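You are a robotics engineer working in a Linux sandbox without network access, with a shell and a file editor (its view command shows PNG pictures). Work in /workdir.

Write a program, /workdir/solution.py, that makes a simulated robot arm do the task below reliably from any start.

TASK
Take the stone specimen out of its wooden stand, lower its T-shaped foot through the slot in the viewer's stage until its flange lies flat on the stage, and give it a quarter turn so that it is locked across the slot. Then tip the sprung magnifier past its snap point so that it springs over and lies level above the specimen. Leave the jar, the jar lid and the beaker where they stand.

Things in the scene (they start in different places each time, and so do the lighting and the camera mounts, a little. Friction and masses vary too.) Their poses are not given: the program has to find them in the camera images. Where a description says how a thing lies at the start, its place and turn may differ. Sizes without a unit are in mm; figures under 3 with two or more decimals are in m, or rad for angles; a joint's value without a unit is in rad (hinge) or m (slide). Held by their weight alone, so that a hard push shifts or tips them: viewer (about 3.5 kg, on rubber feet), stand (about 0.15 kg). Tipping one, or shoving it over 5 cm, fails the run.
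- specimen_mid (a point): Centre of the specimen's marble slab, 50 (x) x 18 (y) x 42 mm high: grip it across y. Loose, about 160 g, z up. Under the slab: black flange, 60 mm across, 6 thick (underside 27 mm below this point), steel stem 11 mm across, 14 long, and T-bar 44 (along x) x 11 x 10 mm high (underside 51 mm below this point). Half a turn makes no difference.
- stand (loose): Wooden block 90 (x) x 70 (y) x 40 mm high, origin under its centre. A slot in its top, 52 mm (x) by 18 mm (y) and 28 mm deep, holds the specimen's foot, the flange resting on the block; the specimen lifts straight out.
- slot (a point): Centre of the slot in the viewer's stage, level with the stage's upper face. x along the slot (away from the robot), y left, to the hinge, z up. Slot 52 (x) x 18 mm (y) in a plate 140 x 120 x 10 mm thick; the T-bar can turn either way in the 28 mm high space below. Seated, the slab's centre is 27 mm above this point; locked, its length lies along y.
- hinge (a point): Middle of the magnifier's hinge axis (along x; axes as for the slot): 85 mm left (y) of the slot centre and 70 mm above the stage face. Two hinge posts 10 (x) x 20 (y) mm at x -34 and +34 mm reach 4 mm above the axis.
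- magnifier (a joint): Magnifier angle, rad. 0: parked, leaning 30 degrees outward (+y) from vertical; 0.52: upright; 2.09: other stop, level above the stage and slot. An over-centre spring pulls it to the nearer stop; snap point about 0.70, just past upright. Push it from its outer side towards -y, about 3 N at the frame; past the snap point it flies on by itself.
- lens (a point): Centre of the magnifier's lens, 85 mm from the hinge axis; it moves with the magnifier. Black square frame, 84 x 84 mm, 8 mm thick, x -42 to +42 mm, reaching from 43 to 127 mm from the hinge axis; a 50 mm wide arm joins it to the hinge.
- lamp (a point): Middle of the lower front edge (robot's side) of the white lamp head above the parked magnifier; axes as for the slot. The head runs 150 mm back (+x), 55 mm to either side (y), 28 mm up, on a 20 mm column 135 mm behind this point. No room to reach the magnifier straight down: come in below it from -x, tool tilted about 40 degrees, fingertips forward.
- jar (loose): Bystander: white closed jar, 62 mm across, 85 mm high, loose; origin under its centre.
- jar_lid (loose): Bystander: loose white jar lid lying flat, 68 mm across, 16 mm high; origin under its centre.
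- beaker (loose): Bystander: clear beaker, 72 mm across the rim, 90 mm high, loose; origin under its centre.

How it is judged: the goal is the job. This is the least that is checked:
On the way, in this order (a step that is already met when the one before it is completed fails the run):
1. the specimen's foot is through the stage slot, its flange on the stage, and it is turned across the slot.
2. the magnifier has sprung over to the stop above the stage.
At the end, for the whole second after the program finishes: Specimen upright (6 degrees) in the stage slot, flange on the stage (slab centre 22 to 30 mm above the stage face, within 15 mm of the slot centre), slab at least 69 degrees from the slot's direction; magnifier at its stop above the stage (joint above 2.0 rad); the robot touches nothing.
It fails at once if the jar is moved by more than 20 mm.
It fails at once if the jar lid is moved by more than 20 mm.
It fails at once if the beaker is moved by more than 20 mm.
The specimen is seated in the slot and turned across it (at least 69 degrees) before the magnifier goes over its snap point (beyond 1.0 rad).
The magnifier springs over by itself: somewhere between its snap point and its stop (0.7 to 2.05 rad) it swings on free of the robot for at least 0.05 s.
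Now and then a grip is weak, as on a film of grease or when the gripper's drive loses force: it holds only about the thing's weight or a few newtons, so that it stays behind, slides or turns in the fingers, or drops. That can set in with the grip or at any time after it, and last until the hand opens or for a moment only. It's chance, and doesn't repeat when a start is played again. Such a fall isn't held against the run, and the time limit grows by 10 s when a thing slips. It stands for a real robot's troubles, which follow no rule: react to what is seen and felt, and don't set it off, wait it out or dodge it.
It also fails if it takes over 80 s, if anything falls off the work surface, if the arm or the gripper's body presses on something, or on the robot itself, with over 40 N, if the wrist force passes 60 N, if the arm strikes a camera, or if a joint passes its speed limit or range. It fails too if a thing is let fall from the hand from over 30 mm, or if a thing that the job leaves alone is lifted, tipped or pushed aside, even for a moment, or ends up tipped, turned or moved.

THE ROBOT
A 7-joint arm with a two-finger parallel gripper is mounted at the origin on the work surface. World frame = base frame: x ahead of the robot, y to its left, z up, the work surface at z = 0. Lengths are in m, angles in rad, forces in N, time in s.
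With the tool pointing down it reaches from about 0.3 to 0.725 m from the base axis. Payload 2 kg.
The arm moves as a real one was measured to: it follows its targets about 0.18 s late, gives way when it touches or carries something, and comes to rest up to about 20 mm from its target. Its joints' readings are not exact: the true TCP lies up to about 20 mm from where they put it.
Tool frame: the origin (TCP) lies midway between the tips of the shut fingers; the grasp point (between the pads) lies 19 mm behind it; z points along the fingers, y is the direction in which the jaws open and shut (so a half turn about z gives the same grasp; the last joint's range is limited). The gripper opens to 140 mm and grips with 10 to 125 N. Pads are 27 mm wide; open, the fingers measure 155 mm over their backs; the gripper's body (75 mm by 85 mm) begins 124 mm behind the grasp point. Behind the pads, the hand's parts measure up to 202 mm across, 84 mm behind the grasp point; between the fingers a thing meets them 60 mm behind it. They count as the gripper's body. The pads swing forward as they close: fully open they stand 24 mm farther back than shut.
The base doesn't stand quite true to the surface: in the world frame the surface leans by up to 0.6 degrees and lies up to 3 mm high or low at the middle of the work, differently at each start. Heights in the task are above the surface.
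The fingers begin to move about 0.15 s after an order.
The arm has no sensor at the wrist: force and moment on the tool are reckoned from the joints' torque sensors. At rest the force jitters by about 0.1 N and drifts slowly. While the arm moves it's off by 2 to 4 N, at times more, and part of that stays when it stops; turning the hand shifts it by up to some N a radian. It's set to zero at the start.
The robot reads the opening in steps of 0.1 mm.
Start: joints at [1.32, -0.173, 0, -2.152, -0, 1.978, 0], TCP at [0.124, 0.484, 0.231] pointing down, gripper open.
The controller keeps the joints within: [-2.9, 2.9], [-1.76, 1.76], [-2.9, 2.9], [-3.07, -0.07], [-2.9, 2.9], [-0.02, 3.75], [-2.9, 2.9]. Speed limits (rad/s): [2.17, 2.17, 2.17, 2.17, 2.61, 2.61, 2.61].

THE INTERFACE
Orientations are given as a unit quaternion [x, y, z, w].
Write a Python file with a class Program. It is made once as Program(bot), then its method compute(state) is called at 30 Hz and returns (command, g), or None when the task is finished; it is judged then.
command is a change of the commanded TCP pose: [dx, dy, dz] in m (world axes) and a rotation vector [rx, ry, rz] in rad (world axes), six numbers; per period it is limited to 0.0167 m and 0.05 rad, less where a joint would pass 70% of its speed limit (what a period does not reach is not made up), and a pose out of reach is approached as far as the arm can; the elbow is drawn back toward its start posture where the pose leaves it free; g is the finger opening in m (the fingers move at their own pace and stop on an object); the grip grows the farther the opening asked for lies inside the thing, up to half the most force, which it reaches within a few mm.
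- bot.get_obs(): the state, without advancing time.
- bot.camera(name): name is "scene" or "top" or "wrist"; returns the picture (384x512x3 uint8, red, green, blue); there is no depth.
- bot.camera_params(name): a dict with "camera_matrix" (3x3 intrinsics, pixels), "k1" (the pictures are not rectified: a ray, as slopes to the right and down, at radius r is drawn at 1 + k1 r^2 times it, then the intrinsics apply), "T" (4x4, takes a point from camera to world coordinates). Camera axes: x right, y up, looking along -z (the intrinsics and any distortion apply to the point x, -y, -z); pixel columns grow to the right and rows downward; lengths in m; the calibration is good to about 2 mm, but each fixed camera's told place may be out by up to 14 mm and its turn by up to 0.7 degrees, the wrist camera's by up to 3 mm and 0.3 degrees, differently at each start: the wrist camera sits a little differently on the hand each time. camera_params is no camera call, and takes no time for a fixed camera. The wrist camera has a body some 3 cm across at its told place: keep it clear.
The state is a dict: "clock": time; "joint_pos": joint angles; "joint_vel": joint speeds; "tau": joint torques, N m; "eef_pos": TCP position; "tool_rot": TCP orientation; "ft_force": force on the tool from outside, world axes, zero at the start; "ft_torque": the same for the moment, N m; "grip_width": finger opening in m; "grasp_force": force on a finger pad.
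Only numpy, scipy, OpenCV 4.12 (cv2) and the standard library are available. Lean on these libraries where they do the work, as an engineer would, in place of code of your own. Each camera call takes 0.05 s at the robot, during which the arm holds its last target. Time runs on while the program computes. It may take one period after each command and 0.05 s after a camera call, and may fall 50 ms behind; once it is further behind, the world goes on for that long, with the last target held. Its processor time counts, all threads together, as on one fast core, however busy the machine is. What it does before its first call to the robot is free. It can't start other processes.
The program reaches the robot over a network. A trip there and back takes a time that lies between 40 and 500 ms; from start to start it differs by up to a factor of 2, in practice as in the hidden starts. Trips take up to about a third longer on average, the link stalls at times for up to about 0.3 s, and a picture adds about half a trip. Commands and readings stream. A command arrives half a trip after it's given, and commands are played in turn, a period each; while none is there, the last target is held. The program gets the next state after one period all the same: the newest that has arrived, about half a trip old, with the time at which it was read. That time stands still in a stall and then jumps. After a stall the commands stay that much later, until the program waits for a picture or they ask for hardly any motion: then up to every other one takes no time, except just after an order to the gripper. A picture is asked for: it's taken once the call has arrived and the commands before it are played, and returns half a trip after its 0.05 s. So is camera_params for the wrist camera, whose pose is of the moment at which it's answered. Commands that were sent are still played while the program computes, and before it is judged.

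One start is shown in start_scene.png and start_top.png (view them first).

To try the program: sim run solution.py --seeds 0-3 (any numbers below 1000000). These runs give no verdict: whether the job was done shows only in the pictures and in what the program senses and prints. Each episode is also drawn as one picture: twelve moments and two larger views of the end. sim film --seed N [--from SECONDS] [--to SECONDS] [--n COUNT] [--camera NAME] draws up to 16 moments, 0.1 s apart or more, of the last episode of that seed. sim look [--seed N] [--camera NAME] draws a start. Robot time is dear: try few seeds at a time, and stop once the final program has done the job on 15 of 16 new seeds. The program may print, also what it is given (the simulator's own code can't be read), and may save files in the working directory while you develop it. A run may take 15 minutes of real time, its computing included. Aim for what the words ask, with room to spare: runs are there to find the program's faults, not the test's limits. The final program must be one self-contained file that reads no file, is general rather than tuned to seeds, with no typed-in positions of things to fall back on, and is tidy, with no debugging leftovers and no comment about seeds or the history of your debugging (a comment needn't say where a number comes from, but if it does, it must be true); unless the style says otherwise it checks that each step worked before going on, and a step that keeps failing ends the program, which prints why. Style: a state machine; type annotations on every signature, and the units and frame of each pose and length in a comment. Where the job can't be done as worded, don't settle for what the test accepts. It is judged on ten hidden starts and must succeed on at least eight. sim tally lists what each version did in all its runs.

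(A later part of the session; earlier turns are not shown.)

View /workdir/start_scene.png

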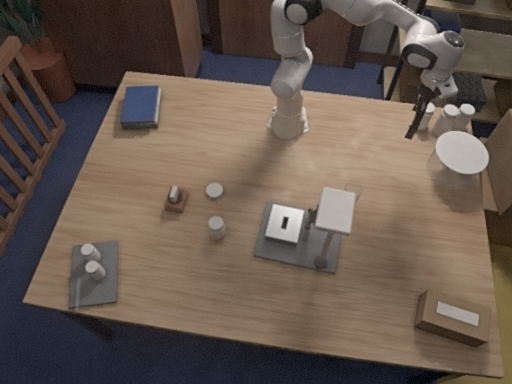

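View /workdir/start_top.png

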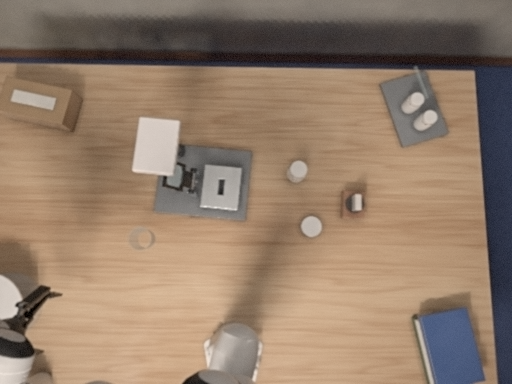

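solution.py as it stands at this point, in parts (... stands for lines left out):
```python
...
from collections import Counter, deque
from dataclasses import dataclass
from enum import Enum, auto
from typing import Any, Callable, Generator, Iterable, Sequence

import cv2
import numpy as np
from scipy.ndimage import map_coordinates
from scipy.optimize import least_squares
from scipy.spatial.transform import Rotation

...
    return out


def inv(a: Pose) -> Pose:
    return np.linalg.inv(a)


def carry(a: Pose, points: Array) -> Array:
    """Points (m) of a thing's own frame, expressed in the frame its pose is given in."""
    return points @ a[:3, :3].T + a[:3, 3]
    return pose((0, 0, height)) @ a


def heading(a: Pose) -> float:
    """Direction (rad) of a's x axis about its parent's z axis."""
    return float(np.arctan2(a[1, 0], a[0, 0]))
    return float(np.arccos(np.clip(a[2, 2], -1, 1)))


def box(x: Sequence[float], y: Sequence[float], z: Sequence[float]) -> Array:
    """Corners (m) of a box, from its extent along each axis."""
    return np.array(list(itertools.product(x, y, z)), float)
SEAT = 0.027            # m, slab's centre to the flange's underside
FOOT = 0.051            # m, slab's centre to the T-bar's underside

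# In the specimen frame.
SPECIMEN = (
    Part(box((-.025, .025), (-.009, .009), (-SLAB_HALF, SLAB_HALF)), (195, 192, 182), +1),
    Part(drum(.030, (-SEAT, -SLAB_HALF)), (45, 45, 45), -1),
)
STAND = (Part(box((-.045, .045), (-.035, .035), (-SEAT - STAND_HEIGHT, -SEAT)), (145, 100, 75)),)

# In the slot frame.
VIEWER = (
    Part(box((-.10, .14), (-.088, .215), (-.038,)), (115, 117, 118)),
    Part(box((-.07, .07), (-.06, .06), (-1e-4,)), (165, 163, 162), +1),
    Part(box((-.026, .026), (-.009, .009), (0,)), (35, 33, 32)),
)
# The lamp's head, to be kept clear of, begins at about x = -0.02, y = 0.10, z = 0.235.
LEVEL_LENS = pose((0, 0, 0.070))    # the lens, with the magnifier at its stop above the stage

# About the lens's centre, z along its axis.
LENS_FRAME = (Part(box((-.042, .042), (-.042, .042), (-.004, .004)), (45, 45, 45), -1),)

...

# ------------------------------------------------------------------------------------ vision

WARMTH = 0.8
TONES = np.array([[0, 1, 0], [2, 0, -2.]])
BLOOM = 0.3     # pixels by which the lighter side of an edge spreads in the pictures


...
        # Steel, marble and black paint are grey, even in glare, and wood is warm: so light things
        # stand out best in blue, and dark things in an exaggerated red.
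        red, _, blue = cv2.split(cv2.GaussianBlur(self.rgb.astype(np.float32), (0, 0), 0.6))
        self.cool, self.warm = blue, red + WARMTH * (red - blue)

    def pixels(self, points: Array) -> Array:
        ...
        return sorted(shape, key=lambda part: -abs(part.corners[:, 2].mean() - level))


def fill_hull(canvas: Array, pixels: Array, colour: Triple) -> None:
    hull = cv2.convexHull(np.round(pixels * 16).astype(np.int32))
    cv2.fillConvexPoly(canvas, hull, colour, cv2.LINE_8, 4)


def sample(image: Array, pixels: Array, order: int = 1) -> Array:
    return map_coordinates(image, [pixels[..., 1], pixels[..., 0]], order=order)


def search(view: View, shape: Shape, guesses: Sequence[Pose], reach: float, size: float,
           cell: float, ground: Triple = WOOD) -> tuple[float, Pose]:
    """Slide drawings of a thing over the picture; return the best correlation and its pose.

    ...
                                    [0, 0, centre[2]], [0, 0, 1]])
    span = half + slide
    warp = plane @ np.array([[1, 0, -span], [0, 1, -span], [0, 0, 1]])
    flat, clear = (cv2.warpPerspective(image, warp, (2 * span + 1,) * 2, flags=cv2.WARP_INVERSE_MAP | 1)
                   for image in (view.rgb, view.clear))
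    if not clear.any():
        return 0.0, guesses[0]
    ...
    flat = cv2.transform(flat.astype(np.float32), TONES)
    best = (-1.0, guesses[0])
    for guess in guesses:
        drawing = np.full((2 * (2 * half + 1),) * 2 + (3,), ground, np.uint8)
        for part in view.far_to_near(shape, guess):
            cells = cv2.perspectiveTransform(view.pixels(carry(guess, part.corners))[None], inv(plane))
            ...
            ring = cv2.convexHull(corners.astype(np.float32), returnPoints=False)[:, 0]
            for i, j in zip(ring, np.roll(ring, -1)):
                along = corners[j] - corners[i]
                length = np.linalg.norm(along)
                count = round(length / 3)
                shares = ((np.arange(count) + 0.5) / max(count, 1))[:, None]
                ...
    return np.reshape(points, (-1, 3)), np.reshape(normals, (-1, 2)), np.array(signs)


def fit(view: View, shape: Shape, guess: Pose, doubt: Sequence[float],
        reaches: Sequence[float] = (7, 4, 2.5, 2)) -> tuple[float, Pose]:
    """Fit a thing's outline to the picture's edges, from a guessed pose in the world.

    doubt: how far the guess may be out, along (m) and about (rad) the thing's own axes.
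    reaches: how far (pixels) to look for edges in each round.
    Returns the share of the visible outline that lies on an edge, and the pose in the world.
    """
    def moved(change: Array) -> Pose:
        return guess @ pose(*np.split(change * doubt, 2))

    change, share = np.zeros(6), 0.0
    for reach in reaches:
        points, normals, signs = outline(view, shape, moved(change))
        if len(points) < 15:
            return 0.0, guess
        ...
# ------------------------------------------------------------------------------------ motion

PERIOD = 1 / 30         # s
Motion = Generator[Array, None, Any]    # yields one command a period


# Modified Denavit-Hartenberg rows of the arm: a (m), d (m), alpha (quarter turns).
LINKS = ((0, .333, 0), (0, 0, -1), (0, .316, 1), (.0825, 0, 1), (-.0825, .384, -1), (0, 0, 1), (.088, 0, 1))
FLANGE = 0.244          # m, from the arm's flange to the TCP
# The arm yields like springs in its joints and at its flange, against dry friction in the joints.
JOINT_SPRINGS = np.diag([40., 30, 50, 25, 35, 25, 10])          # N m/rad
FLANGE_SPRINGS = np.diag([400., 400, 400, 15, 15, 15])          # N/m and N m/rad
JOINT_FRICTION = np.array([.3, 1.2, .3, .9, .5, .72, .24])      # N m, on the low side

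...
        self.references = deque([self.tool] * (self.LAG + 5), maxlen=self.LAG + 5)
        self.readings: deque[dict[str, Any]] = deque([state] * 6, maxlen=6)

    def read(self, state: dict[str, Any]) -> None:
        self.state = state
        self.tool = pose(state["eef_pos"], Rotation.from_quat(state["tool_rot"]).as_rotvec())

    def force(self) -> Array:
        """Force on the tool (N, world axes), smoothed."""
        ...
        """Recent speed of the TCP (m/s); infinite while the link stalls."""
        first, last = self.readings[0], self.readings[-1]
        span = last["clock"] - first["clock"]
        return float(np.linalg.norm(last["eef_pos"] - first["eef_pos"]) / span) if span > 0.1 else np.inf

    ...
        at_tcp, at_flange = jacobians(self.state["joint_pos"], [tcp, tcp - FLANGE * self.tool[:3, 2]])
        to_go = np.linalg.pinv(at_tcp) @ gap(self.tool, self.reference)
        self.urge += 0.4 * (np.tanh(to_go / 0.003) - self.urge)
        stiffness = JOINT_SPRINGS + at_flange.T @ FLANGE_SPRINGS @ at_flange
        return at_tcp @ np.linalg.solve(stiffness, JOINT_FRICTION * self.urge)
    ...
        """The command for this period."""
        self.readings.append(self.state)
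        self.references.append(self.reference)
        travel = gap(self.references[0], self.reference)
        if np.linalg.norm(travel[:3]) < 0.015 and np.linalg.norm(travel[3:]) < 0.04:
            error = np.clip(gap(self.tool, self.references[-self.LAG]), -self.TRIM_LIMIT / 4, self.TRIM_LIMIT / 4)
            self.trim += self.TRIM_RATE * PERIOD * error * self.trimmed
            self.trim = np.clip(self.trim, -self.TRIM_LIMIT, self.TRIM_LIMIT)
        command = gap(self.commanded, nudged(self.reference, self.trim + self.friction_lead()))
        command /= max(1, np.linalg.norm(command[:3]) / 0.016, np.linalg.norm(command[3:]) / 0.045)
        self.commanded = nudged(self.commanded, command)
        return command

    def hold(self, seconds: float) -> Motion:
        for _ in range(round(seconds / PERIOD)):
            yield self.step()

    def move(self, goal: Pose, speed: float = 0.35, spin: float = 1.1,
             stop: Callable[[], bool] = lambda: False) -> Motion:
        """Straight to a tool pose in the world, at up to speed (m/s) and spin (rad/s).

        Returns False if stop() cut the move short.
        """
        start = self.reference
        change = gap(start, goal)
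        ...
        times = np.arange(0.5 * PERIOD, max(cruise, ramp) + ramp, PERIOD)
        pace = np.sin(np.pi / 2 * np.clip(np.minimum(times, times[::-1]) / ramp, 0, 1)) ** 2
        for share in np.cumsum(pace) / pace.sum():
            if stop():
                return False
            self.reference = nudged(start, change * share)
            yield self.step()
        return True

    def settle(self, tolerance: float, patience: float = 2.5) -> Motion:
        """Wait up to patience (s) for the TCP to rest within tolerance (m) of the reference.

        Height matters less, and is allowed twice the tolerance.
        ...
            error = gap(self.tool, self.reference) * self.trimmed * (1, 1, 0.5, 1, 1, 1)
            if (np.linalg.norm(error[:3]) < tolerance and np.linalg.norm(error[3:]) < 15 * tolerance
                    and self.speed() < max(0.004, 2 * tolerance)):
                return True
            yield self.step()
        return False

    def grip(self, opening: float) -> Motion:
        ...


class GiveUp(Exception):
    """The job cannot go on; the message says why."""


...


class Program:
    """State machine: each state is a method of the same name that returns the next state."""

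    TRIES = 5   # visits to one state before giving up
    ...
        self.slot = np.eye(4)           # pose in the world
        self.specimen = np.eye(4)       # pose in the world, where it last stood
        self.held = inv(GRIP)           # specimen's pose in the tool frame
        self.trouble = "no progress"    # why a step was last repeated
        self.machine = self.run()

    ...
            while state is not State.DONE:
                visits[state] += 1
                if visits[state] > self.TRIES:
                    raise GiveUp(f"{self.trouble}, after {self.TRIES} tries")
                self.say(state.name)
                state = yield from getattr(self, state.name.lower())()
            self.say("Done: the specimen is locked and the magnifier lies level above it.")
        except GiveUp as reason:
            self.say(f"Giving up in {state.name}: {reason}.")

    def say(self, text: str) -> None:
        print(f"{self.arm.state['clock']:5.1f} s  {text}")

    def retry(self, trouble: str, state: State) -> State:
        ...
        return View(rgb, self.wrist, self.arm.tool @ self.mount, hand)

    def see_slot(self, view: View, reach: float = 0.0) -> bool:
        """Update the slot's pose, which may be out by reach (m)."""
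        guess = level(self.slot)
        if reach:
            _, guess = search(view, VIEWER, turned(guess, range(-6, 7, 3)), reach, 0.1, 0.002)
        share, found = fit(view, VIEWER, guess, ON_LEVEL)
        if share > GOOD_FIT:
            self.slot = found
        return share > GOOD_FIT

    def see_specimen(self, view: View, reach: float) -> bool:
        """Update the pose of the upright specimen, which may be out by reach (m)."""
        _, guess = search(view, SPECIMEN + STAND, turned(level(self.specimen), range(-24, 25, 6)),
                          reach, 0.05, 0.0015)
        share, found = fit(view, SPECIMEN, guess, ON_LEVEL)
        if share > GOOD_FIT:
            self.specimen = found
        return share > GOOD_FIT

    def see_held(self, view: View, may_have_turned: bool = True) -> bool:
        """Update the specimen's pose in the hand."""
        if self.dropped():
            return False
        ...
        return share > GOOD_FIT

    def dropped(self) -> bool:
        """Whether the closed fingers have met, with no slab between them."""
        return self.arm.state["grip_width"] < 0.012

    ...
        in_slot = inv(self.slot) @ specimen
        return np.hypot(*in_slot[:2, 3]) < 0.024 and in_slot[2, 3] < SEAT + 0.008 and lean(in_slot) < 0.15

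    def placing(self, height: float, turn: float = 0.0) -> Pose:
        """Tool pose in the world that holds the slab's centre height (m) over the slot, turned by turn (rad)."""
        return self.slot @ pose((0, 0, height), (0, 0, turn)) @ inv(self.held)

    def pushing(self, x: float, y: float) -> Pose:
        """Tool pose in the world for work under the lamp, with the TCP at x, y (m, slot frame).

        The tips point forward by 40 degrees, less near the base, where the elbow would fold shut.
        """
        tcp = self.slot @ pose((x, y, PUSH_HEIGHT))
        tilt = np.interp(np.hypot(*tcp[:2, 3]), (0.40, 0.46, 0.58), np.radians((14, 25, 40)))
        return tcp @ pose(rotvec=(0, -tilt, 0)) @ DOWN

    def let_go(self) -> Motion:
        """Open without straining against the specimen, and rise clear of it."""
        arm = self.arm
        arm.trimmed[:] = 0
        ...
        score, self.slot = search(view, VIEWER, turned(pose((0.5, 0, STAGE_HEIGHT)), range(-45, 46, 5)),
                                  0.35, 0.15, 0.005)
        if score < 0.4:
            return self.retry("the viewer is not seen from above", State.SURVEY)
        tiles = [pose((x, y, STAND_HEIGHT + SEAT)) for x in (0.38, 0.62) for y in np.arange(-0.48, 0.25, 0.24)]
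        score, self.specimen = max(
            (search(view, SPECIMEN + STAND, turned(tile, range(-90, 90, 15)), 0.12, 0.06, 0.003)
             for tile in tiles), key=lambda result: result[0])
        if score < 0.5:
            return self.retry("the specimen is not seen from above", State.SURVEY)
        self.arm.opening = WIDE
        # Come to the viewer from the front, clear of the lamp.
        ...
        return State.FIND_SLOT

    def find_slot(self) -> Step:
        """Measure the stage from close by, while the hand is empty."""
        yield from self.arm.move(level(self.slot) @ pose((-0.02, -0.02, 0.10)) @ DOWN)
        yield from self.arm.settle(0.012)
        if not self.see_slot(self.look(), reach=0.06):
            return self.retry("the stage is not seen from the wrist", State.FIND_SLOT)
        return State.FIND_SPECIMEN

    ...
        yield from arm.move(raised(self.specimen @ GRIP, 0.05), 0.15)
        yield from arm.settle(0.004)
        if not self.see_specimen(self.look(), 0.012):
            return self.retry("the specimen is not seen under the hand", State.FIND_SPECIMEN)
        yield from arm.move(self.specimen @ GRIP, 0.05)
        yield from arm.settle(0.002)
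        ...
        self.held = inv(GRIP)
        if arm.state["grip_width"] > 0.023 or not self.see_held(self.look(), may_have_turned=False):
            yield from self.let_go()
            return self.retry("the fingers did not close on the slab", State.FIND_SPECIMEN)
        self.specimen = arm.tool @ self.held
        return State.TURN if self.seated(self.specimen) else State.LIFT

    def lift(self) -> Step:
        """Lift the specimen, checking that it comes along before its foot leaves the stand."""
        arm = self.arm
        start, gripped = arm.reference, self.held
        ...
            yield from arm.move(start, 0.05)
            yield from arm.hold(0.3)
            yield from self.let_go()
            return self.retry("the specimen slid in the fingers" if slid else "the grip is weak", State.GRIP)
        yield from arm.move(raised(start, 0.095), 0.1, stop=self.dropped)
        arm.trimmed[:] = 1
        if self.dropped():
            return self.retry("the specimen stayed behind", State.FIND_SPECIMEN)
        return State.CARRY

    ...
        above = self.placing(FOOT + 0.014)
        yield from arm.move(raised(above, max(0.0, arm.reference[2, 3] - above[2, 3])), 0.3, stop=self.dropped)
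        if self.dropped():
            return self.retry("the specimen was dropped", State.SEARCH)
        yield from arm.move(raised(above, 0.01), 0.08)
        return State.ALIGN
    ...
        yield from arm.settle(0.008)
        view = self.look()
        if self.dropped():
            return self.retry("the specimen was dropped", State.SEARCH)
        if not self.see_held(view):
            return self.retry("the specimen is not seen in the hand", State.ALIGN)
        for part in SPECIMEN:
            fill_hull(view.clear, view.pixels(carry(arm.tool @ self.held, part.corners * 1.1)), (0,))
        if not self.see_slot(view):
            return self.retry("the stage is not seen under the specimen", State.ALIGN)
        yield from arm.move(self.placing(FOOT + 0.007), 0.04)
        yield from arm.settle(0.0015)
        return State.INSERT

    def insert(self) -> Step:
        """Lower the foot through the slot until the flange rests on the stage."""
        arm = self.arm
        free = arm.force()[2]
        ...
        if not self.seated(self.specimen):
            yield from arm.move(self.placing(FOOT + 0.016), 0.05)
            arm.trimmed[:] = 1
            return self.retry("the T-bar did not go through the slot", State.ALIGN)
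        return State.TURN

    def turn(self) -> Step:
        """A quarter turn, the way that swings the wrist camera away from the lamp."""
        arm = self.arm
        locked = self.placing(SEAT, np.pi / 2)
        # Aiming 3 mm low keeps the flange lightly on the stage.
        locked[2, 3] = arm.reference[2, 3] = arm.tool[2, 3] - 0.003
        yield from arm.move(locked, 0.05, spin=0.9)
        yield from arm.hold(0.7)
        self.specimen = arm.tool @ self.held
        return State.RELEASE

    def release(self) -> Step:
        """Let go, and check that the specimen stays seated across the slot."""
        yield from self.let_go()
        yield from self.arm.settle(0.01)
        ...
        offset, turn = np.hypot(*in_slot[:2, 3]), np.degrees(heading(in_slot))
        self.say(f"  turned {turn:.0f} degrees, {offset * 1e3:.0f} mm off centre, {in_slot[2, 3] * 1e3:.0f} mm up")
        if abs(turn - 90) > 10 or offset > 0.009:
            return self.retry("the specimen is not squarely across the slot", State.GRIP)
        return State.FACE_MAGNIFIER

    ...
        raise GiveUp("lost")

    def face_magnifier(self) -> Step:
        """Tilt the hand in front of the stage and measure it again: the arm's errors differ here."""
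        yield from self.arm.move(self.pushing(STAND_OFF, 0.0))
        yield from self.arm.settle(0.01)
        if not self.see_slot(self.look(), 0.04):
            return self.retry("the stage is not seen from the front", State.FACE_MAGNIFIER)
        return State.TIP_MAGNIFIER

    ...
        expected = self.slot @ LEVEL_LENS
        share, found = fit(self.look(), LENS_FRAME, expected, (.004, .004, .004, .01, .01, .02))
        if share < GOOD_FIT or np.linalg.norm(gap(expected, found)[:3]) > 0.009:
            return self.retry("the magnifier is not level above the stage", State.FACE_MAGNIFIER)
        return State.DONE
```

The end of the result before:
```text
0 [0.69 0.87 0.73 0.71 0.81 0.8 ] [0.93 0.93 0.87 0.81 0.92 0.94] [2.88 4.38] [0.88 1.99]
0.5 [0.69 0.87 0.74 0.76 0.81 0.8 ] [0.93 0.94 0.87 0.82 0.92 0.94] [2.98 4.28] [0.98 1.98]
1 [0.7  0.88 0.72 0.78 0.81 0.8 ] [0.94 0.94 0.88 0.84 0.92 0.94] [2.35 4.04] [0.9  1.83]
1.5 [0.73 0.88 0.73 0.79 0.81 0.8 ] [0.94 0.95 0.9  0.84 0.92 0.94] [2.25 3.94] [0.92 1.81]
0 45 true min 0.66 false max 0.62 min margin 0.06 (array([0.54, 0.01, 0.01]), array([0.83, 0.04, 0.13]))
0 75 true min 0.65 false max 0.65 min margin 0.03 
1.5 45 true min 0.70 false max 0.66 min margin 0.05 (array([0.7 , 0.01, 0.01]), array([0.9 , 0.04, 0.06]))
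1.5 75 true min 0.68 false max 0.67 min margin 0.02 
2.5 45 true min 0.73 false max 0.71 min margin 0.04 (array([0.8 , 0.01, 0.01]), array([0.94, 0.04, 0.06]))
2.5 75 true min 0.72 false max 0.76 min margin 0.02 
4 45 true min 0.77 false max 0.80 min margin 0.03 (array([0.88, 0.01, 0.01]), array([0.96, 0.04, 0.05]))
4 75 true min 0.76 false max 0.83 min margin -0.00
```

```bash
cd /workdir; cat > dev/a10.py <<'E'
import sys,pickle; sys.path.insert(0,'.')
import solution as V, cv2, numpy as np
np.set_printoptions(precision=2,suppress=True,linewidth=220)
seeds=[2,3,4,5,6,7]+list(range(10,20));recs=[pickle.load(open(f'dev/rec/s{s}.pkl','rb')) for s in seeds]
V.TONES=np.array([[0,1,0],[2,0,-2]],float)
for r in recs:
    v=V.View(*r['views'][0][:4]);true=r['fits'][1][4][:2,3];slot=r['fits'][0][4]
    rs=[V.search(v,V.SPECIMEN+V.STAND,V.turned(V.pose((x,y,.067)),range(-90,90,15)),.12,.06,.003) for x in(.38,.62) for y in np.arange(-.48,.25,.24)]
    rs.sort(key=lambda r:-r[0]);print(true,'r %.2f'%np.hypot(*true),'rel y %.2f'%(V.inv(slot)@r['fits'][1][4])[1,3],' '.join('%.2f%s'%(s,P[:2,3]) for s,P in rs[:5]))
E
python3 dev/a10.py
```

```text
[ 0.45 -0.46] r 0.65 rel y -0.41 0.83[ 0.46 -0.45] 0.54[ 0.52 -0.21] 0.53[ 0.42 -0.22] 0.48[0.4  0.28] 0.41[ 0.6  -0.12]
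[ 0.62 -0.28] r 0.68 rel y -0.41 0.82[ 0.61 -0.28] 0.50[ 0.4  -0.27] 0.43[0.38 0.28] 0.40[0.53 0.31] 0.39[0.72 0.07]
[ 0.55 -0.44] r 0.70 rel y -0.43 0.81[ 0.54 -0.42] 0.59[ 0.4 -0.2] 0.54[ 0.53 -0.2 ] 0.47[0.37 0.3 ] 0.44[ 0.69 -0.07]
[ 0.38 -0.21] r 0.43 rel y -0.30 0.81[ 0.37 -0.2 ] 0.53[ 0.57 -0.36] 0.53[ 0.56 -0.35] 0.39[0.35 0.31] 0.37[0.43 0.04]
[ 0.47 -0.21] r 0.52 rel y -0.24 0.85[ 0.46 -0.2 ] 0.55[ 0.55 -0.34] 0.43[0.32 0.32] 0.41[ 0.62 -0.03] 0.40[ 0.56 -0.36]
[ 0.61 -0.37] r 0.71 rel y -0.47 0.80[ 0.61 -0.36] 0.80[ 0.61 -0.35] 0.62[ 0.32 -0.22] 0.40[0.59 0.28] 0.38[0.57 0.04]
[ 0.52 -0.31] r 0.61 rel y -0.39 0.85[ 0.52 -0.3 ] 0.64[ 0.5 -0.3] 0.42[0.69 0.01] 0.36[0.56 0.27] 0.36[ 0.68 -0.58]
[ 0.59 -0.28] r 0.65 rel y -0.26 0.83[ 0.57 -0.26] 0.64[ 0.33 -0.22] 0.64[ 0.57 -0.38] 0.47[0.33 0.29] 0.42[ 0.73 -0.1 ]
[ 0.56 -0.43] r 0.70 rel y -0.45 0.77[ 0.56 -0.4 ] 0.54[ 0.48 -0.16] 0.49[0.39 0.31] 0.40[ 0.66 -0.03] 0.37[ 0.48 -0.01]
[ 0.54 -0.46] r 0.71 rel y -0.45 0.86[ 0.56 -0.44] 0.59[ 0.52 -0.17] 0.55[ 0.42 -0.2 ] 0.44[0.36 0.31] 0.38[ 0.7  -0.07]
[ 0.45 -0.31] r 0.55 rel y -0.22 0.72[ 0.45 -0.29] 0.59[ 0.58 -0.32] 0.42[0.44 0.12] 0.40[0.44 0.12] 0.37[ 0.66 -0.09]
[ 0.47 -0.15] r 0.49 rel y -0.32 0.73[ 0.46 -0.13] 0.68[ 0.53 -0.37] 0.55[ 0.46 -0.12] 0.54[ 0.53 -0.36] 0.50[0.35 0.27]
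[ 0.58 -0.34] r 0.67 rel y -0.41 0.76[ 0.57 -0.34] 0.55[ 0.38 -0.24] 0.49[0.3  0.32] 0.44[ 0.57 -0.36] 0.39[ 0.74 -0.  ]
[ 0.52 -0.27] r 0.59 rel y -0.24 0.83[ 0.51 -0.25] 0.81[ 0.5  -0.25] 0.58[ 0.56 -0.39] 0.42[0.36 0.25] 0.36[0.57 0.17]
[ 0.58 -0.19] r 0.61 rel y -0.28 0.84[ 0.58 -0.17] 0.58[ 0.53 -0.38] 0.48[ 0.42 -0.23] 0.43[0.36 0.32] 0.42[ 0.42 -0.03]
[ 0.55 -0.18] r 0.58 rel y -0.30 0.79[ 0.56 -0.16] 0.59[ 0.35 -0.19] 0.45[0.37 0.32] 0.40[ 0.55 -0.12] 0.38[0.69 0.29]
```

```bash
cd /workdir; cat dev/vision.py dev/motion.py dev/job.py > dev/old.py; python3 - <<'E'
import re
v=open('dev/vision.py').read(); m=open('dev/motion.py').read()
v=v.replace("carry(","apply(")
v=v.replace("WARMTH = 0.8\nTONES = np.array([[0, 1, 0], [2, 0, -2.]])\n","TONES = np.array([[0., 1, 0], [2, 0, -2]])  # red, green, blue to lightness and warmth\n")
v=v.replace("red + WARMTH * (red - blue)","2 * red - blue")
v=v.replace("BLOOM = 0.3     # pixels by which the lighter side of an edge spreads in the pictures","BLOOM = 0.3                                 # pixels by which light spreads over an edge")
v=v.replace("from typing import Any, Callable, Generator, Iterable, Sequence","from typing import Any, Callable, Generator, Iterable, Sequence")
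v=v.replace('''    flat, clear = (cv2.warpPerspective(image, warp, (2 * span + 1,) * 2, flags=cv2.WARP_INVERSE_MAP | 1)
                   for image in (view.rgb, view.clear))''','''    flags = cv2.WARP_INVERSE_MAP | cv2.INTER_LINEAR
    flat, clear = (cv2.warpPerspective(image, warp, (2 * span + 1,) * 2, flags=flags)
                   for image in (view.rgb, view.clear))''')
v=v.replace("           cell: float, ground: Triple = WOOD) ->","           cell: float) ->").replace("(3,), ground, np.uint8)","(3,), WOOD, np.uint8)  # twice as fine")
v=v.replace('''doubt: Sequence[float],
        reaches: Sequence[float] = (7, 4, 2.5, 2)) ->''','''doubt: Sequence[float]) ->''').replace("    reaches: how far (pixels) to look for edges in each round.\n","").replace("    for reach in reaches:\n","    for reach in (7, 4, 2.5, 2):    # pixels within which to look for edges\n")
v=v.replace('''def inv(a: Pose) -> Pose:
    return np.linalg.inv(a)


''','').replace("import numpy as np\n","import numpy as np\nfrom numpy.linalg import inv, norm\n")
v=v.replace('''def fill_hull(canvas: Array, pixels: Array, colour: Triple) -> None:
''','''def fill_hull(canvas: Array, pixels: Array, colour: Sequence[float]) -> None:
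    """Paint the convex hull of sub-pixel points (column, row)."""
''').replace('''def sample(image: Array, pixels: Array, order: int = 1) -> Array:
''','''def sample(image: Array, pixels: Array, order: int = 1) -> Array:
    """The image's values at sub-pixel points (column, row); zero outside it."""
''')
v=v.replace("def box(x:",'''def level(a: Pose) -> Pose:
    """World pose a with its lean taken out."""
    return pose(a[:3, 3], (0, 0, heading(a)))


def turned(a: Pose, degrees: Iterable[float]) -> list[Pose]:
    """Copies of world pose a, turned about the vertical through its own origin."""
    return [nudged(a, np.array([0, 0, 0, 0, 0, np.radians(angle)])) for angle in degrees]


def box(x:''')
v=v.replace("# In the specimen frame.\nSPECIMEN","# Slab and flange, and the stand under them; m, specimen frame.\nSPECIMEN").replace("# In the slot frame.\nVIEWER","# Base plate, stage face and slot; m, slot frame.\nVIEWER")
v=v.replace("LEVEL_LENS = pose((0, 0, 0.070))    # the lens, with the magnifier at its stop above the stage","LEVEL_LENS = pose((0, 0, 0.070))    # lens's pose in the slot frame, at the stop above the stage").replace("# About the lens's centre, z along its axis.","# The magnifier's frame; m, about the lens's centre, z along its axis.")
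v=v.replace("np.linalg.norm(","norm("); m=m.replace("np.linalg.norm(","norm(")
m=m.replace('''    def read(self, state: dict[str, Any]) -> None:
        self.state = state
''','''    def read(self, state: dict[str, Any]) -> None:
        """Take in the newest state; self.tool is the tool's measured pose in the world."""
        self.state = state
''')
m=m.replace('''        travel = gap(self.references[0], self.reference)
''','''        travel = gap(self.references[0], self.reference)    # trim only while nearly at rest
''').replace('''            error = np.clip(gap(self.tool, self.references[-self.LAG]), -self.TRIM_LIMIT / 4, self.TRIM_LIMIT / 4)
''','''            error = gap(self.tool, self.references[-self.LAG])
            error = np.clip(error, -self.TRIM_LIMIT / 4, self.TRIM_LIMIT / 4)
''').replace("        command /= max(1,","        # Stay inside the controller's limits (m, rad a period), so that the sum stays true.\n        command /= max(1,")
m=m.replace('''        """Straight to a tool pose in the world, at up to speed (m/s) and spin (rad/s).

        Returns False if stop() cut the move short.
        """''','''        """Straight to a tool pose in the world, at up to speed (m/s) and spin (rad/s), or until stop()."""''').replace('''            if stop():
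                return False
            self.reference = nudged(start, change * share)
            yield self.step()
        return True
''','''            if stop():
                return
            self.reference = nudged(start, change * share)
            yield self.step()
''').replace('''                return True
            yield self.step()
        return False
''','''                return
            yield self.step()
''').replace("Generator[Array, None, Any] ","Generator[Array, None, None]")
m=m.replace('''    def hold(self, seconds: float) -> Motion:
''','''    def pushed(self, limit: float) -> Callable[[], bool]:
        """A test of whether the force on the tool has changed by over limit (N) from now."""
        free = self.force()
        return lambda: bool(norm(self.force() - free) > limit)

    def hold(self, seconds: float) -> Motion:
''')
m=m.replace("FLANGE = 0.244          # m, from the arm's flange to the TCP","HAND_LENGTH = 0.244     # m, from the arm's end plate to the TCP").replace("at its flange,","at its end plate,").replace("FLANGE_SPRINGS = np.diag([400., 400, 400, 15, 15, 15])  ","END_SPRINGS = np.diag([400., 400, 400, 15, 15, 15])     ").replace("FLANGE_SPRINGS","END_SPRINGS").replace("FLANGE *","HAND_LENGTH *").replace("at_flange","at_end")
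open('dev/vision.py','w').write(v); open('dev/motion.py','w').write(m)
E
sed -i 's/V\.carry/V.apply/g' dev/viz.py
cat > dev/job.py <<'E'
# ------------------------------------------------------------------------------------ the job

DOWN = pose(rotvec=(np.pi, 0, 0))       # tool pointing down, its x axis along its parent's
HALF_TURN = pose(rotvec=(0, 0, np.pi))  # leaves the specimen as it was
GRIP = pose((0, 0, -0.014)) @ DOWN      # tool pose in the specimen frame: tips 7 mm off the flange
CLEAR = 0.048                           # m, finger opening that clears the slab
WIDE = 0.06                             # m, finger opening that clears the camera's view
FIRM_GRIP = 45                          # N on a pad; a sound grip gives about 62
CARRY_RISE = 0.11                       # m above the pick-up: the foot passes over the jar
# Tipping the magnifier; TCP coordinates in m, slot frame.
PUSH_HEIGHT = 0.132                     # z: against the side bar of the magnifier's frame
STAND_OFF, PUSH_DEPTH = -0.088, -0.026  # x: in front of the frame, and overlapping it
PUSH_FROM, PUSH_TO = 0.175, 0.066       # y: outside the parked frame, and well past the snap point
# Doubts for fit(); m and rad, the thing's own axes.
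ON_LEVEL = (.01, .01, .02, .012, .012, .1)      # a thing that stands upright
IN_HAND = (.005, .003, .008, .01, .02, .02)     # the slab between the pads
SWIVELLED = (.002, .002, .008, .01, .3, .02)    # the same, if it may have turned there
ON_HINGE = (.004, .004, .004, .01, .01, .02)    # the magnifier at its stop
GOOD_FIT = 0.6                                  # least share of an outline that must lie on edges


class State(Enum):
    SURVEY = auto()
    FIND_SLOT = auto()
    FIND_SPECIMEN = auto()
    GRIP = auto()
    LIFT = auto()
    CARRY = auto()
    ALIGN = auto()
    INSERT = auto()
    TURN = auto()
    RELEASE = auto()
    RECOVER = auto()
    FACE_MAGNIFIER = auto()
    TIP_MAGNIFIER = auto()
    DONE = auto()


class GiveUp(Exception):
    """The job cannot go on; the message says why."""


Step = Generator[Array, None, State]    # a state's motion, returning the next state


class Program:
    """State machine: each state is a method of the same name that returns the next state."""

    TRIES = 5   # visits to one state before giving up

    def __init__(self, bot: Any) -> None:
        cv2.setNumThreads(1)
        self.bot = bot
        self.wrist = bot.camera_params("wrist")
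        self.arm = Arm(bot.get_obs())
        self.mount = inv(self.arm.tool) @ self.wrist["T"]   # wrist camera's pose in the tool frame
        self.slot = np.eye(4)           # pose in the world
        self.specimen = np.eye(4)       # pose in the world, where it last stood
        self.held = inv(GRIP)           # specimen's pose in the tool frame
        self.leads: list[Pose] = []     # poses in the world at which to look for it, best first
        self.trouble = "no progress"    # why a step was last repeated
        self.machine = self.run()

    def compute(self, state: dict[str, Any]) -> tuple[Array, float] | None:
        self.arm.read(state)
        command = next(self.machine, None)
        return None if command is None else (command, self.arm.opening)

    def run(self) -> Motion:
        state = State.SURVEY
        visits: Counter[State] = Counter()
        try:
            while state is not State.DONE:
                visits[state] += 1
                if visits[state] > self.TRIES:
                    raise GiveUp(f"{self.trouble}, after {self.TRIES} tries")
                self.say(state.name)
                state = yield from getattr(self, state.name.lower())()
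            self.say("Done: the specimen is locked and the magnifier lies level above it.")
        except GiveUp as reason:
            self.say(f"Giving up in {state.name}: {reason}.")

    def say(self, text: str) -> None:
        print(f"{self.arm.state['clock']:5.1f} s  {text}")

    def retry(self, trouble: str, state: State) -> State:
        self.trouble = trouble
        self.say(f"  {trouble}")
        return state

    # ---- looking and feeling

    def look(self) -> View:
        """A picture from the wrist, with the hand masked out."""
        rgb = self.bot.camera("wrist")
        self.arm.read(self.bot.get_obs())
        hand = [apply(self.arm.tool, hull) for hull in finger_hulls(self.arm.state["grip_width"])]
        return View(rgb, self.wrist, self.arm.tool @ self.mount, hand)

    def see_slot(self, view: View, reach: float = 0.0) -> bool:
        """Update the slot's pose, which may be out by reach (m)."""
        guess = level(self.slot)
        if reach:
            _, guess = search(view, VIEWER, turned(guess, range(-6, 7, 3)), reach, 0.1, 0.002)
        share, found = fit(view, VIEWER, guess, ON_LEVEL)
        if share > GOOD_FIT:
            self.slot = found
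        return share > GOOD_FIT

    def see_specimen(self, view: View, guess: Pose, reach: float, swing: int) -> bool:
        """Find the upright specimen within reach (m) and swing (degrees) of a pose in the world."""
        _, guess = search(view, SPECIMEN + STAND, turned(level(guess), range(-swing, swing + 1, 6)),
                          reach, 0.05, 0.0015)
        share, found = fit(view, SPECIMEN, guess, ON_LEVEL)
        if share <= GOOD_FIT:
            return False
        # Of its two like poses, take the one whose grip keeps the wrist camera off the lamp's side.
        facing = np.cos(heading(inv(self.slot) @ found) - np.pi / 4) > 0
        self.specimen = found if facing else found @ HALF_TURN
        return True

    def see_held(self, view: View, may_have_turned: bool = True) -> bool:
        """Update the specimen's pose in the hand."""
        if self.dropped():
            return False
        expected = self.arm.tool @ self.held
        share, found = fit(view, SPECIMEN, expected, IN_HAND)
        if may_have_turned and (share <= GOOD_FIT or abs((inv(expected) @ found)[0, 3]) > 0.003):
            guesses = [expected @ pose((0, 0, -slide), (0, swivel, 0))      # m, rad
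                       for slide in (0, 0.02) for swivel in (0, -0.25, 0.25)]
            share, found = max((fit(view, SPECIMEN, guess, SWIVELLED) for guess in guesses),
                               key=lambda result: result[0])
        if share > GOOD_FIT:
            self.held = inv(self.arm.tool) @ found
        return share > GOOD_FIT

    def dropped(self) -> bool:
        """Whether the closed fingers have met, with no slab between them."""
        return self.arm.state["grip_width"] < 0.012

    def seated(self) -> bool:
        """Whether the specimen has its foot in the slot and its flange down on the stage."""
        in_slot = inv(self.slot) @ self.specimen    # its pose in the slot frame
        return bool(norm(in_slot[:2, 3]) < 0.024 and in_slot[2, 3] < SEAT + 0.008 and lean(in_slot) < 0.15)

    # ---- poses and motions that several states share

    def placing(self, height: float, turn: float = 0.0) -> Pose:
        """Tool pose in the world with the slab's centre height (m) over the slot, at turn (rad)."""
        return self.slot @ pose((0, 0, height), (0, 0, turn)) @ inv(self.held)

    def pushing(self, x: float, y: float) -> Pose:
        """Tool pose in the world for work under the lamp, with the TCP at x, y (m, slot frame).

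        The tips point forward by 40 degrees; less near the base, where the elbow would fold shut.
        """
        tcp = self.slot @ pose((x, y, PUSH_HEIGHT))
        tilt = np.interp(norm(tcp[:2, 3]), (0.40, 0.46, 0.58), np.radians((14, 25, 40)))
        return tcp @ pose(rotvec=(0, -tilt, 0)) @ DOWN

    def let_go(self) -> Motion:
        """Open without straining against the specimen, and rise clear of it."""
        arm = self.arm
        arm.trimmed[:] = 0
        arm.reference = arm.tool
        yield from arm.grip(CLEAR)
        yield from arm.move(raised(arm.reference, 0.075), 0.15)
        arm.trimmed[:] = 1

    # ---- states

    def survey(self) -> Step:
        """Find the viewer and the specimen roughly, from above, anywhere in the arm's reach."""
        params = self.bot.camera_params("top")
        view = View(self.bot.camera("top"), params, params["T"])
        middle = pose((0.5, 0, STAGE_HEIGHT))   # of the work space; pose in the world
        score, self.slot = search(view, VIEWER, turned(middle, range(-45, 46, 5)), 0.35, 0.15, 0.005)
        if score < 0.5:
            return self.retry("the viewer is not seen from above", State.SURVEY)
        # Tile by tile, as the specimen is seen from a different side in each; poses in the world.
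        tiles = [pose((x, y, STAND_HEIGHT + SEAT)) for x in (0.38, 0.62) for y in (-0.48, -0.24, 0, 0.24)]
        matches = [search(view, SPECIMEN + STAND, turned(tile, range(-90, 90, 15)), 0.12, 0.06, 0.003)
                   for tile in tiles]
        # The hand only travels on the stage's open side, away from the magnifier and the lamp.
        self.leads = [where for score, where in sorted(matches, key=lambda match: -match[0])
                      if score > 0.5 and (inv(self.slot) @ where)[1, 3] < -0.1]
        if not self.leads:
            return self.retry("the specimen is not seen from above", State.SURVEY)
        self.arm.opening = WIDE
        yield from self.arm.move(self.slot @ pose((-0.15, -0.01, 0.14)) @ DOWN)     # in front of the stage
        return State.FIND_SLOT

    def find_slot(self) -> Step:
        """Measure the stage from close by, while the hand is empty."""
        yield from self.arm.move(level(self.slot) @ pose((-0.02, -0.02, 0.10)) @ DOWN)
        yield from self.arm.settle(0.012)
        if not self.see_slot(self.look(), 0.06):
            return self.retry("the stage is not seen from the wrist", State.FIND_SLOT)
        return State.FIND_SPECIMEN

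    def find_specimen(self) -> Step:
        """Look down on the best lead left."""
        if not self.leads:
            raise GiveUp("the specimen is nowhere seen upright, and one that has toppled cannot be righted")
        lead = self.leads.pop(0)
        self.arm.opening = WIDE
        above = raised(level(lead) @ GRIP, 0.10)
        if np.cos(heading(inv(self.slot) @ above) - np.pi / 4) < 0:
            above = above @ HALF_TURN
        yield from self.arm.move(above)
        yield from self.arm.settle(0.012)
        if not self.see_specimen(self.look(), lead, 0.06, 90):
            return self.retry("the specimen does not stand here", State.FIND_SPECIMEN)
        return State.GRIP

    def grip(self) -> Step:
        """Look again from just above the slab, and close on it."""
        arm = self.arm
        arm.opening = CLEAR
        self.leads.insert(0, self.specimen)
        yield from arm.move(raised(self.specimen @ GRIP, 0.05), 0.15)
        yield from arm.settle(0.004)
        if not self.see_specimen(self.look(), self.specimen, 0.012, 12):
            return self.retry("the specimen is not seen under the hand", State.FIND_SPECIMEN)
        yield from arm.move(self.specimen @ GRIP, 0.05, stop=arm.pushed(12))
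        yield from arm.settle(0.002)
        arm.trimmed[:] = 0
        yield from arm.grip(0.0)
        self.held = inv(GRIP)
        if arm.state["grip_width"] > 0.023 or not self.see_held(self.look(), may_have_turned=False):
            yield from self.let_go()
            return self.retry("the fingers did not close on the slab", State.FIND_SPECIMEN)
        self.specimen = arm.tool @ self.held
        return State.TURN if self.seated() else State.LIFT

    def lift(self) -> Step:
        """Lift the specimen, checking that it comes along before its foot leaves the stand."""
        arm = self.arm
        start, gripped = arm.reference, self.held   # poses in the world and in the tool frame
        yield from arm.move(raised(start, 0.021), 0.05)
        yield from arm.hold(0.45)
        slid = not self.see_held(self.look()) or self.held[2, 3] - gripped[2, 3] > 0.005
        if slid or arm.state["grasp_force"] < FIRM_GRIP:
            yield from arm.move(start, 0.05, stop=arm.pushed(8))
            yield from arm.hold(0.4)
            yield from self.let_go()
            return self.retry("the specimen slid in the fingers" if slid else "the grip is weak", State.GRIP)
        yield from arm.move(raised(start, CARRY_RISE), 0.1, stop=self.dropped)
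        arm.trimmed[:] = 1
        if self.dropped():
            return self.retry("the specimen stayed behind", State.RECOVER)
        return State.CARRY

    def carry(self) -> Step:
        """Across at a constant height, then down to hover over the stage."""
        arm = self.arm
        hover = self.placing(FOOT + 0.032)
        rise = max(0.0, arm.reference[2, 3] - hover[2, 3])  # m
        yield from arm.move(raised(hover, rise), 0.3, stop=self.dropped)
        yield from arm.move(hover, 0.08, stop=self.dropped)
        if self.dropped():
            return self.retry("the specimen was dropped", State.RECOVER)
        return State.ALIGN

    def align(self) -> Step:
        """Measure stage and specimen in one picture, and bring the T-bar just over the slot."""
        arm = self.arm
        yield from arm.settle(0.008)
        view = self.look()
        if self.dropped():
            return self.retry("the specimen was dropped", State.RECOVER)
        if not self.see_held(view):
            return self.retry("the specimen is not seen in the hand", State.ALIGN)
        for part in SPECIMEN:
            fill_hull(view.clear, view.pixels(apply(arm.tool @ self.held, part.corners * 1.1)), (0,))
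        if not self.see_slot(view):
            return self.retry("the stage is not seen under the specimen", State.ALIGN)
        yield from arm.move(self.placing(FOOT + 0.008), 0.04)
        yield from arm.settle(0.0015)
        return State.INSERT

    def insert(self) -> Step:
        """Lower the foot through the slot until the flange rests on the stage."""
        arm = self.arm
        arm.trimmed[2] = 0
        yield from arm.move(self.placing(SEAT - 0.008), 0.03, stop=arm.pushed(9))
        arm.trimmed[:] = 0
        yield from arm.settle(0.001, 1.5)
        if self.dropped():
            return self.retry("the specimen was dropped", State.RECOVER)
        self.specimen = arm.tool @ self.held
        if not self.seated():
            yield from arm.move(raised(arm.tool, 0.02), 0.05)
            arm.reference = self.placing((inv(self.slot) @ self.specimen)[2, 3] + 0.02)
            arm.trimmed[:] = 1
            return self.retry("the T-bar did not go through the slot", State.ALIGN)
        return State.TURN

    def turn(self) -> Step:
        """Turn the slab across the slot, the way that swings the wrist camera away from the lamp."""
        arm = self.arm
        locked = self.placing(SEAT, np.pi / 2)
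        # Aiming 3 mm low keeps the flange lightly on the stage.
        arm.reference = raised(arm.reference, arm.tool[2, 3] - 0.003 - arm.reference[2, 3])
        yield from arm.move(raised(locked, arm.reference[2, 3] - locked[2, 3]), 0.05, spin=0.9,
                            stop=arm.pushed(20))
        yield from arm.hold(0.7)
        self.specimen = arm.tool @ self.held
        return State.RELEASE

    def release(self) -> Step:
        """Let go, and check that the specimen stays seated across the slot."""
        yield from self.let_go()
        self.arm.opening = WIDE
        yield from self.arm.settle(0.01)
        view = self.look()
        if not (self.see_slot(view, 0.02) and self.see_specimen(view, self.specimen, 0.025, 90)):
            return self.retry("the specimen is not seen on the stage", State.RECOVER)
        if not self.seated():
            return self.retry("the specimen is not seated", State.GRIP)
        in_slot = inv(self.slot) @ self.specimen    # its pose in the slot frame
        offset, turn = norm(in_slot[:2, 3]), np.degrees(heading(in_slot))
        self.say(f"  seated, turned {turn:.0f} degrees, {offset * 1e3:.0f} mm off the slot's centre")
        if abs(turn - 90) > 10 or offset > 0.009:
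            return self.retry("the specimen is not squarely across the slot", State.GRIP)
        return State.FACE_MAGNIFIER

    def recover(self) -> Step:
        """With the hand empty, look for the specimen below it, and then where it last stood."""
        arm = self.arm
        below = level(arm.tool @ self.held)     # pose in the world
        below[2, 3] = self.slot[2, 3] + SEAT
        self.leads = [below, self.specimen]
        yield from arm.grip(CLEAR)
        yield from arm.move(raised(arm.reference, max(0.0, below[2, 3] + 0.086 - arm.reference[2, 3])), 0.15)
        arm.trimmed[:] = 1
        return State.FIND_SPECIMEN

    def face_magnifier(self) -> Step:
        """Tilt the hand in front of the stage and measure it again: the arm's errors differ here."""
        yield from self.arm.move(self.pushing(STAND_OFF, 0.0))
        yield from self.arm.settle(0.01)
        if not self.see_slot(self.look(), 0.04):
            return self.retry("the stage is not seen from the front", State.FACE_MAGNIFIER)
        return State.TIP_MAGNIFIER

    def tip_magnifier(self) -> Step:
        """Reach to the magnifier's outer side with shut fingers, and sweep it past its snap point."""
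        arm = self.arm
        arm.opening = 0.0
        yield from arm.move(self.pushing(STAND_OFF, PUSH_FROM), 0.2)
        yield from arm.hold(0.2)
        yield from arm.move(self.pushing(PUSH_DEPTH, PUSH_FROM), 0.12)
        yield from arm.settle(0.006, 1.5)
        arm.trimmed[:] = 0
        yield from arm.move(self.pushing(PUSH_DEPTH, PUSH_TO), 0.06, stop=arm.pushed(18))
        yield from arm.hold(0.6)
        yield from arm.move(self.pushing(STAND_OFF, (inv(self.slot) @ arm.reference)[1, 3]), 0.15)
        arm.trimmed[:] = 1
        arm.opening = WIDE
        yield from arm.move(self.pushing(STAND_OFF, 0.0), 0.15)
        yield from arm.settle(0.01)
        expected = self.slot @ LEVEL_LENS   # pose in the world
        share, found = fit(self.look(), LENS_FRAME, expected, ON_HINGE)
        if share <= GOOD_FIT or norm(gap(expected, found)[:3]) > 0.01:
            return self.retry("the magnifier is not level above the stage", State.FACE_MAGNIFIER)
        return State.DONE
E
python3 - <<'E'
s=open('/workdir/dev/job.py').read()
s=s.replace('''        if share <= GOOD_FIT:
            return False
        # Of its two like poses, take the one whose grip keeps the wrist camera off the lamp's side.
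        facing = np.cos(heading(inv(self.slot) @ found) - np.pi / 4) > 0
        self.specimen = found if facing else found @ HALF_TURN
        return True
''','''        if share > GOOD_FIT:
            self.specimen = self.handy(found)
        return share > GOOD_FIT
''').replace('''        above = raised(level(lead) @ GRIP, 0.10)
        if np.cos(heading(inv(self.slot) @ above) - np.pi / 4) < 0:
            above = above @ HALF_TURN
        yield from self.arm.move(above)
''','''        yield from self.arm.move(raised(lead @ GRIP, 0.10))
''').replace("lead = self.leads.pop(0)","lead = self.handy(level(self.leads.pop(0)))")
s=s.replace('''    def placing(self''','''    def handy(self, specimen: Pose) -> Pose:
        """Of the specimen's two like poses in the world, the one gripped with the camera off the lamp."""
        return specimen if np.cos(heading(inv(self.slot) @ specimen) - np.pi / 6) > 0 else specimen @ HALF_TURN

    def placing(self''')
s=s.replace('''            yield from arm.move(raised(arm.tool, 0.02), 0.05)
            arm.reference = self.placing((inv(self.slot) @ self.specimen)[2, 3] + 0.02)
''','''            yield from arm.move(raised(arm.reference, arm.tool[2, 3] + 0.025 - arm.reference[2, 3]), 0.05)
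''')
s=s.replace("raised(arm.reference, arm.tool[2, 3] + 0.025 - arm.reference[2, 3])","at_height(arm.reference, arm.tool[2, 3] + 0.025)")
s=s.replace('''        locked = self.placing(SEAT, np.pi / 2)
        # Aiming 3 mm low keeps the flange lightly on the stage.
        arm.reference = raised(arm.reference, arm.tool[2, 3] - 0.003 - arm.reference[2, 3])
        yield from arm.move(raised(locked, arm.reference[2, 3] - locked[2, 3]), 0.05, spin=0.9,
                            stop=arm.pushed(20))
''','''        height = arm.tool[2, 3] - 0.003     # m, world; aiming low keeps the flange lightly on the stage
        arm.reference = at_height(arm.reference, height)
        locked = at_height(self.placing(SEAT, np.pi / 2), height)
        yield from arm.move(locked, 0.05, spin=0.9, stop=arm.pushed(20))
''')
s=s.replace('''        rise = max(0.0, arm.reference[2, 3] - hover[2, 3])  # m
        yield from arm.move(raised(hover, rise), 0.3, stop=self.dropped)
''','''        yield from arm.move(at_height(hover, max(hover[2, 3], arm.reference[2, 3])), 0.3, stop=self.dropped)
''')
s=s.replace('''        below = level(arm.tool @ self.held)     # pose in the world
        below[2, 3] = self.slot[2, 3] + SEAT
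''','''        below = at_height(arm.tool @ self.held, self.slot[2, 3] + SEAT)     # pose in the world
''').replace("raised(arm.reference, max(0.0, below[2, 3] + 0.086 - arm.reference[2, 3]))","at_height(arm.reference, below[2, 3] + 0.09)")
open('/workdir/dev/job.py','w').write(s)
s=open('/workdir/dev/vision.py').read()
s=s.replace("def heading(",'''def at_height(a: Pose, z: float) -> Pose:
    """World pose a, moved up or down to z (m)."""
    return raised(a, z - a[2, 3])


def heading(''')
open('/workdir/dev/vision.py','w').write(s)
E
cat dev/vision.py dev/motion.py dev/job.py > solution.py
cat > dev/a11.py <<'E'
import sys,pickle,time; sys.path.insert(0,'.')
import solution as V, cv2, numpy as np
cv2.setNumThreads(1)
np.set_printoptions(precision=2,suppress=True,linewidth=220)
seeds=[2,3,4,5,6,7]+list(range(10,20));recs=[pickle.load(open(f'dev/rec/s{s}.pkl','rb')) for s in seeds]
def see(v,g,reach):
    sc,g=V.search(v,V.SPECIMEN+V.STAND,V.turned(V.level(g),range(-90,91,6)),reach,.05,.0015);s,P=V.fit(v,V.SPECIMEN,g,V.ON_LEVEL);return sc,s,P
for sd,r in zip(seeds,recs):
    F=[f for f in r['fits'] if f[1]=='S'];o=[]
    for f,reach in((F[0],.06),(F[5],.025)):
        v=V.View(*r['views'][f[0]][:4]);t=time.time();sc,s,P=see(v,f[4]@V.pose((.01,.01,0)),reach)
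        o.append('%.2f/%.2f d%.1f a%.1f %.2fs'%(sc,s,V.norm(P[:3,3]-f[4][:3,3])*1e3,(np.degrees(V.heading(P)-V.heading(f[4]))+90)%180-90,time.time()-t))
    neg=[]
    for n in(1,2):
        v=V.View(*r['views'][n][:4]);T=r['fits'][n-1][4]
        for dx,dy in((-.12,0),(-.1,-.14),(-.1,.14),(0,.14),(0,-.14),(0,0)):
            if n==2 and dx==dy==0: continue
            sc,s,P=see(v,V.at_height(V.pose((dx,dy,0))@T,.067),.06)
            if V.norm(P[:2,3]-F[0][4][:2,3])>.04: neg.append((s,sc))
    neg.sort(reverse=True);print(sd,o,'neg',np.array(neg[:3]).ravel())
E
python3 dev/a11.py
```

```text
2 ['0.89/1.00 d0.4 a0.0 0.07s', '0.30/0.80 d0.0 a0.2 0.05s'] neg [0.81 0.49 0.53 0.69 0.44 0.44]
3 ['0.85/0.97 d0.3 a0.0 0.06s', '0.28/0.89 d0.0 a-0.0 0.05s'] neg [0.43 0.34 0.42 0.6  0.38 0.38]
4 ['0.85/0.96 d0.2 a0.0 0.07s', '0.36/0.93 d0.0 a0.0 0.05s'] neg [0.53 0.36 0.42 0.6  0.4  0.72]
5 ['0.88/0.99 d0.1 a-0.0 0.06s', '0.31/0.94 d0.1 a0.0 0.05s'] neg [0.35 0.37 0.32 0.65 0.28 0.23]
6 ['0.93/0.98 d0.1 a0.0 0.07s', '0.42/1.00 d0.0 a0.0 0.05s'] neg [0.46 0.69 0.4  0.19 0.29 0.44]
7 ['0.87/0.90 d0.2 a-0.0 0.06s', '0.27/1.00 d0.0 a-0.0 0.04s'] neg [0.4  0.71 0.35 0.4  0.27 0.49]
10 ['0.87/0.99 d0.1 a0.0 0.06s', '0.36/0.99 d0.0 a-0.0 0.05s'] neg [0.47 0.65 0.4  0.74 0.33 0.23]
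11 ['0.82/0.99 d0.0 a0.1 0.06s', '0.43/0.99 d0.0 a0.0 0.05s'] neg [0.48 0.58 0.36 0.26 0.34 0.38]
12 ['0.75/0.93 d0.9 a-0.1 0.06s', '0.39/0.98 d0.0 a-0.0 0.05s'] neg [0.39 0.59 0.3  0.42 0.26 0.26]
13 ['0.87/0.99 d0.5 a-0.3 0.06s', '0.27/0.80 d0.0 a-0.0 0.05s'] neg [0.43 0.38 0.36 0.54 0.34 0.35]
14 ['0.78/0.95 d0.4 a-0.1 0.07s', '0.32/0.95 d0.0 a0.0 0.05s'] neg [0.4  0.73 0.4  0.69 0.33 0.34]
15 ['0.75/0.72 d0.9 a-0.0 0.06s', '0.40/0.92 d0.1 a0.0 0.04s'] neg [0.39 0.38 0.38 0.73 0.32 0.41]
16 ['0.88/1.00 d0.3 a-0.1 0.07s', '0.44/1.00 d0.1 a0.0 0.05s'] neg [0.47 0.59 0.38 0.42 0.38 0.37]
17 ['0.70/0.91 d0.4 a-0.0 0.06s', '0.27/0.93 d0.0 a0.0 0.05s'] neg [0.45 0.61 0.42 0.2  0.34 0.32]
18 ['0.84/0.90 d0.3 a-0.1 0.06s', '0.43/0.99 d0.0 a0.0 0.05s'] neg [0.54 0.4  0.47 0.41 0.44 0.41]
19 ['0.74/0.84 d0.2 a-0.1 0.07s', '0.28/0.98 d0.0 a0.0 0.05s'] neg [0.43 0.42 0.37 0.57 0.36 0.41]
```

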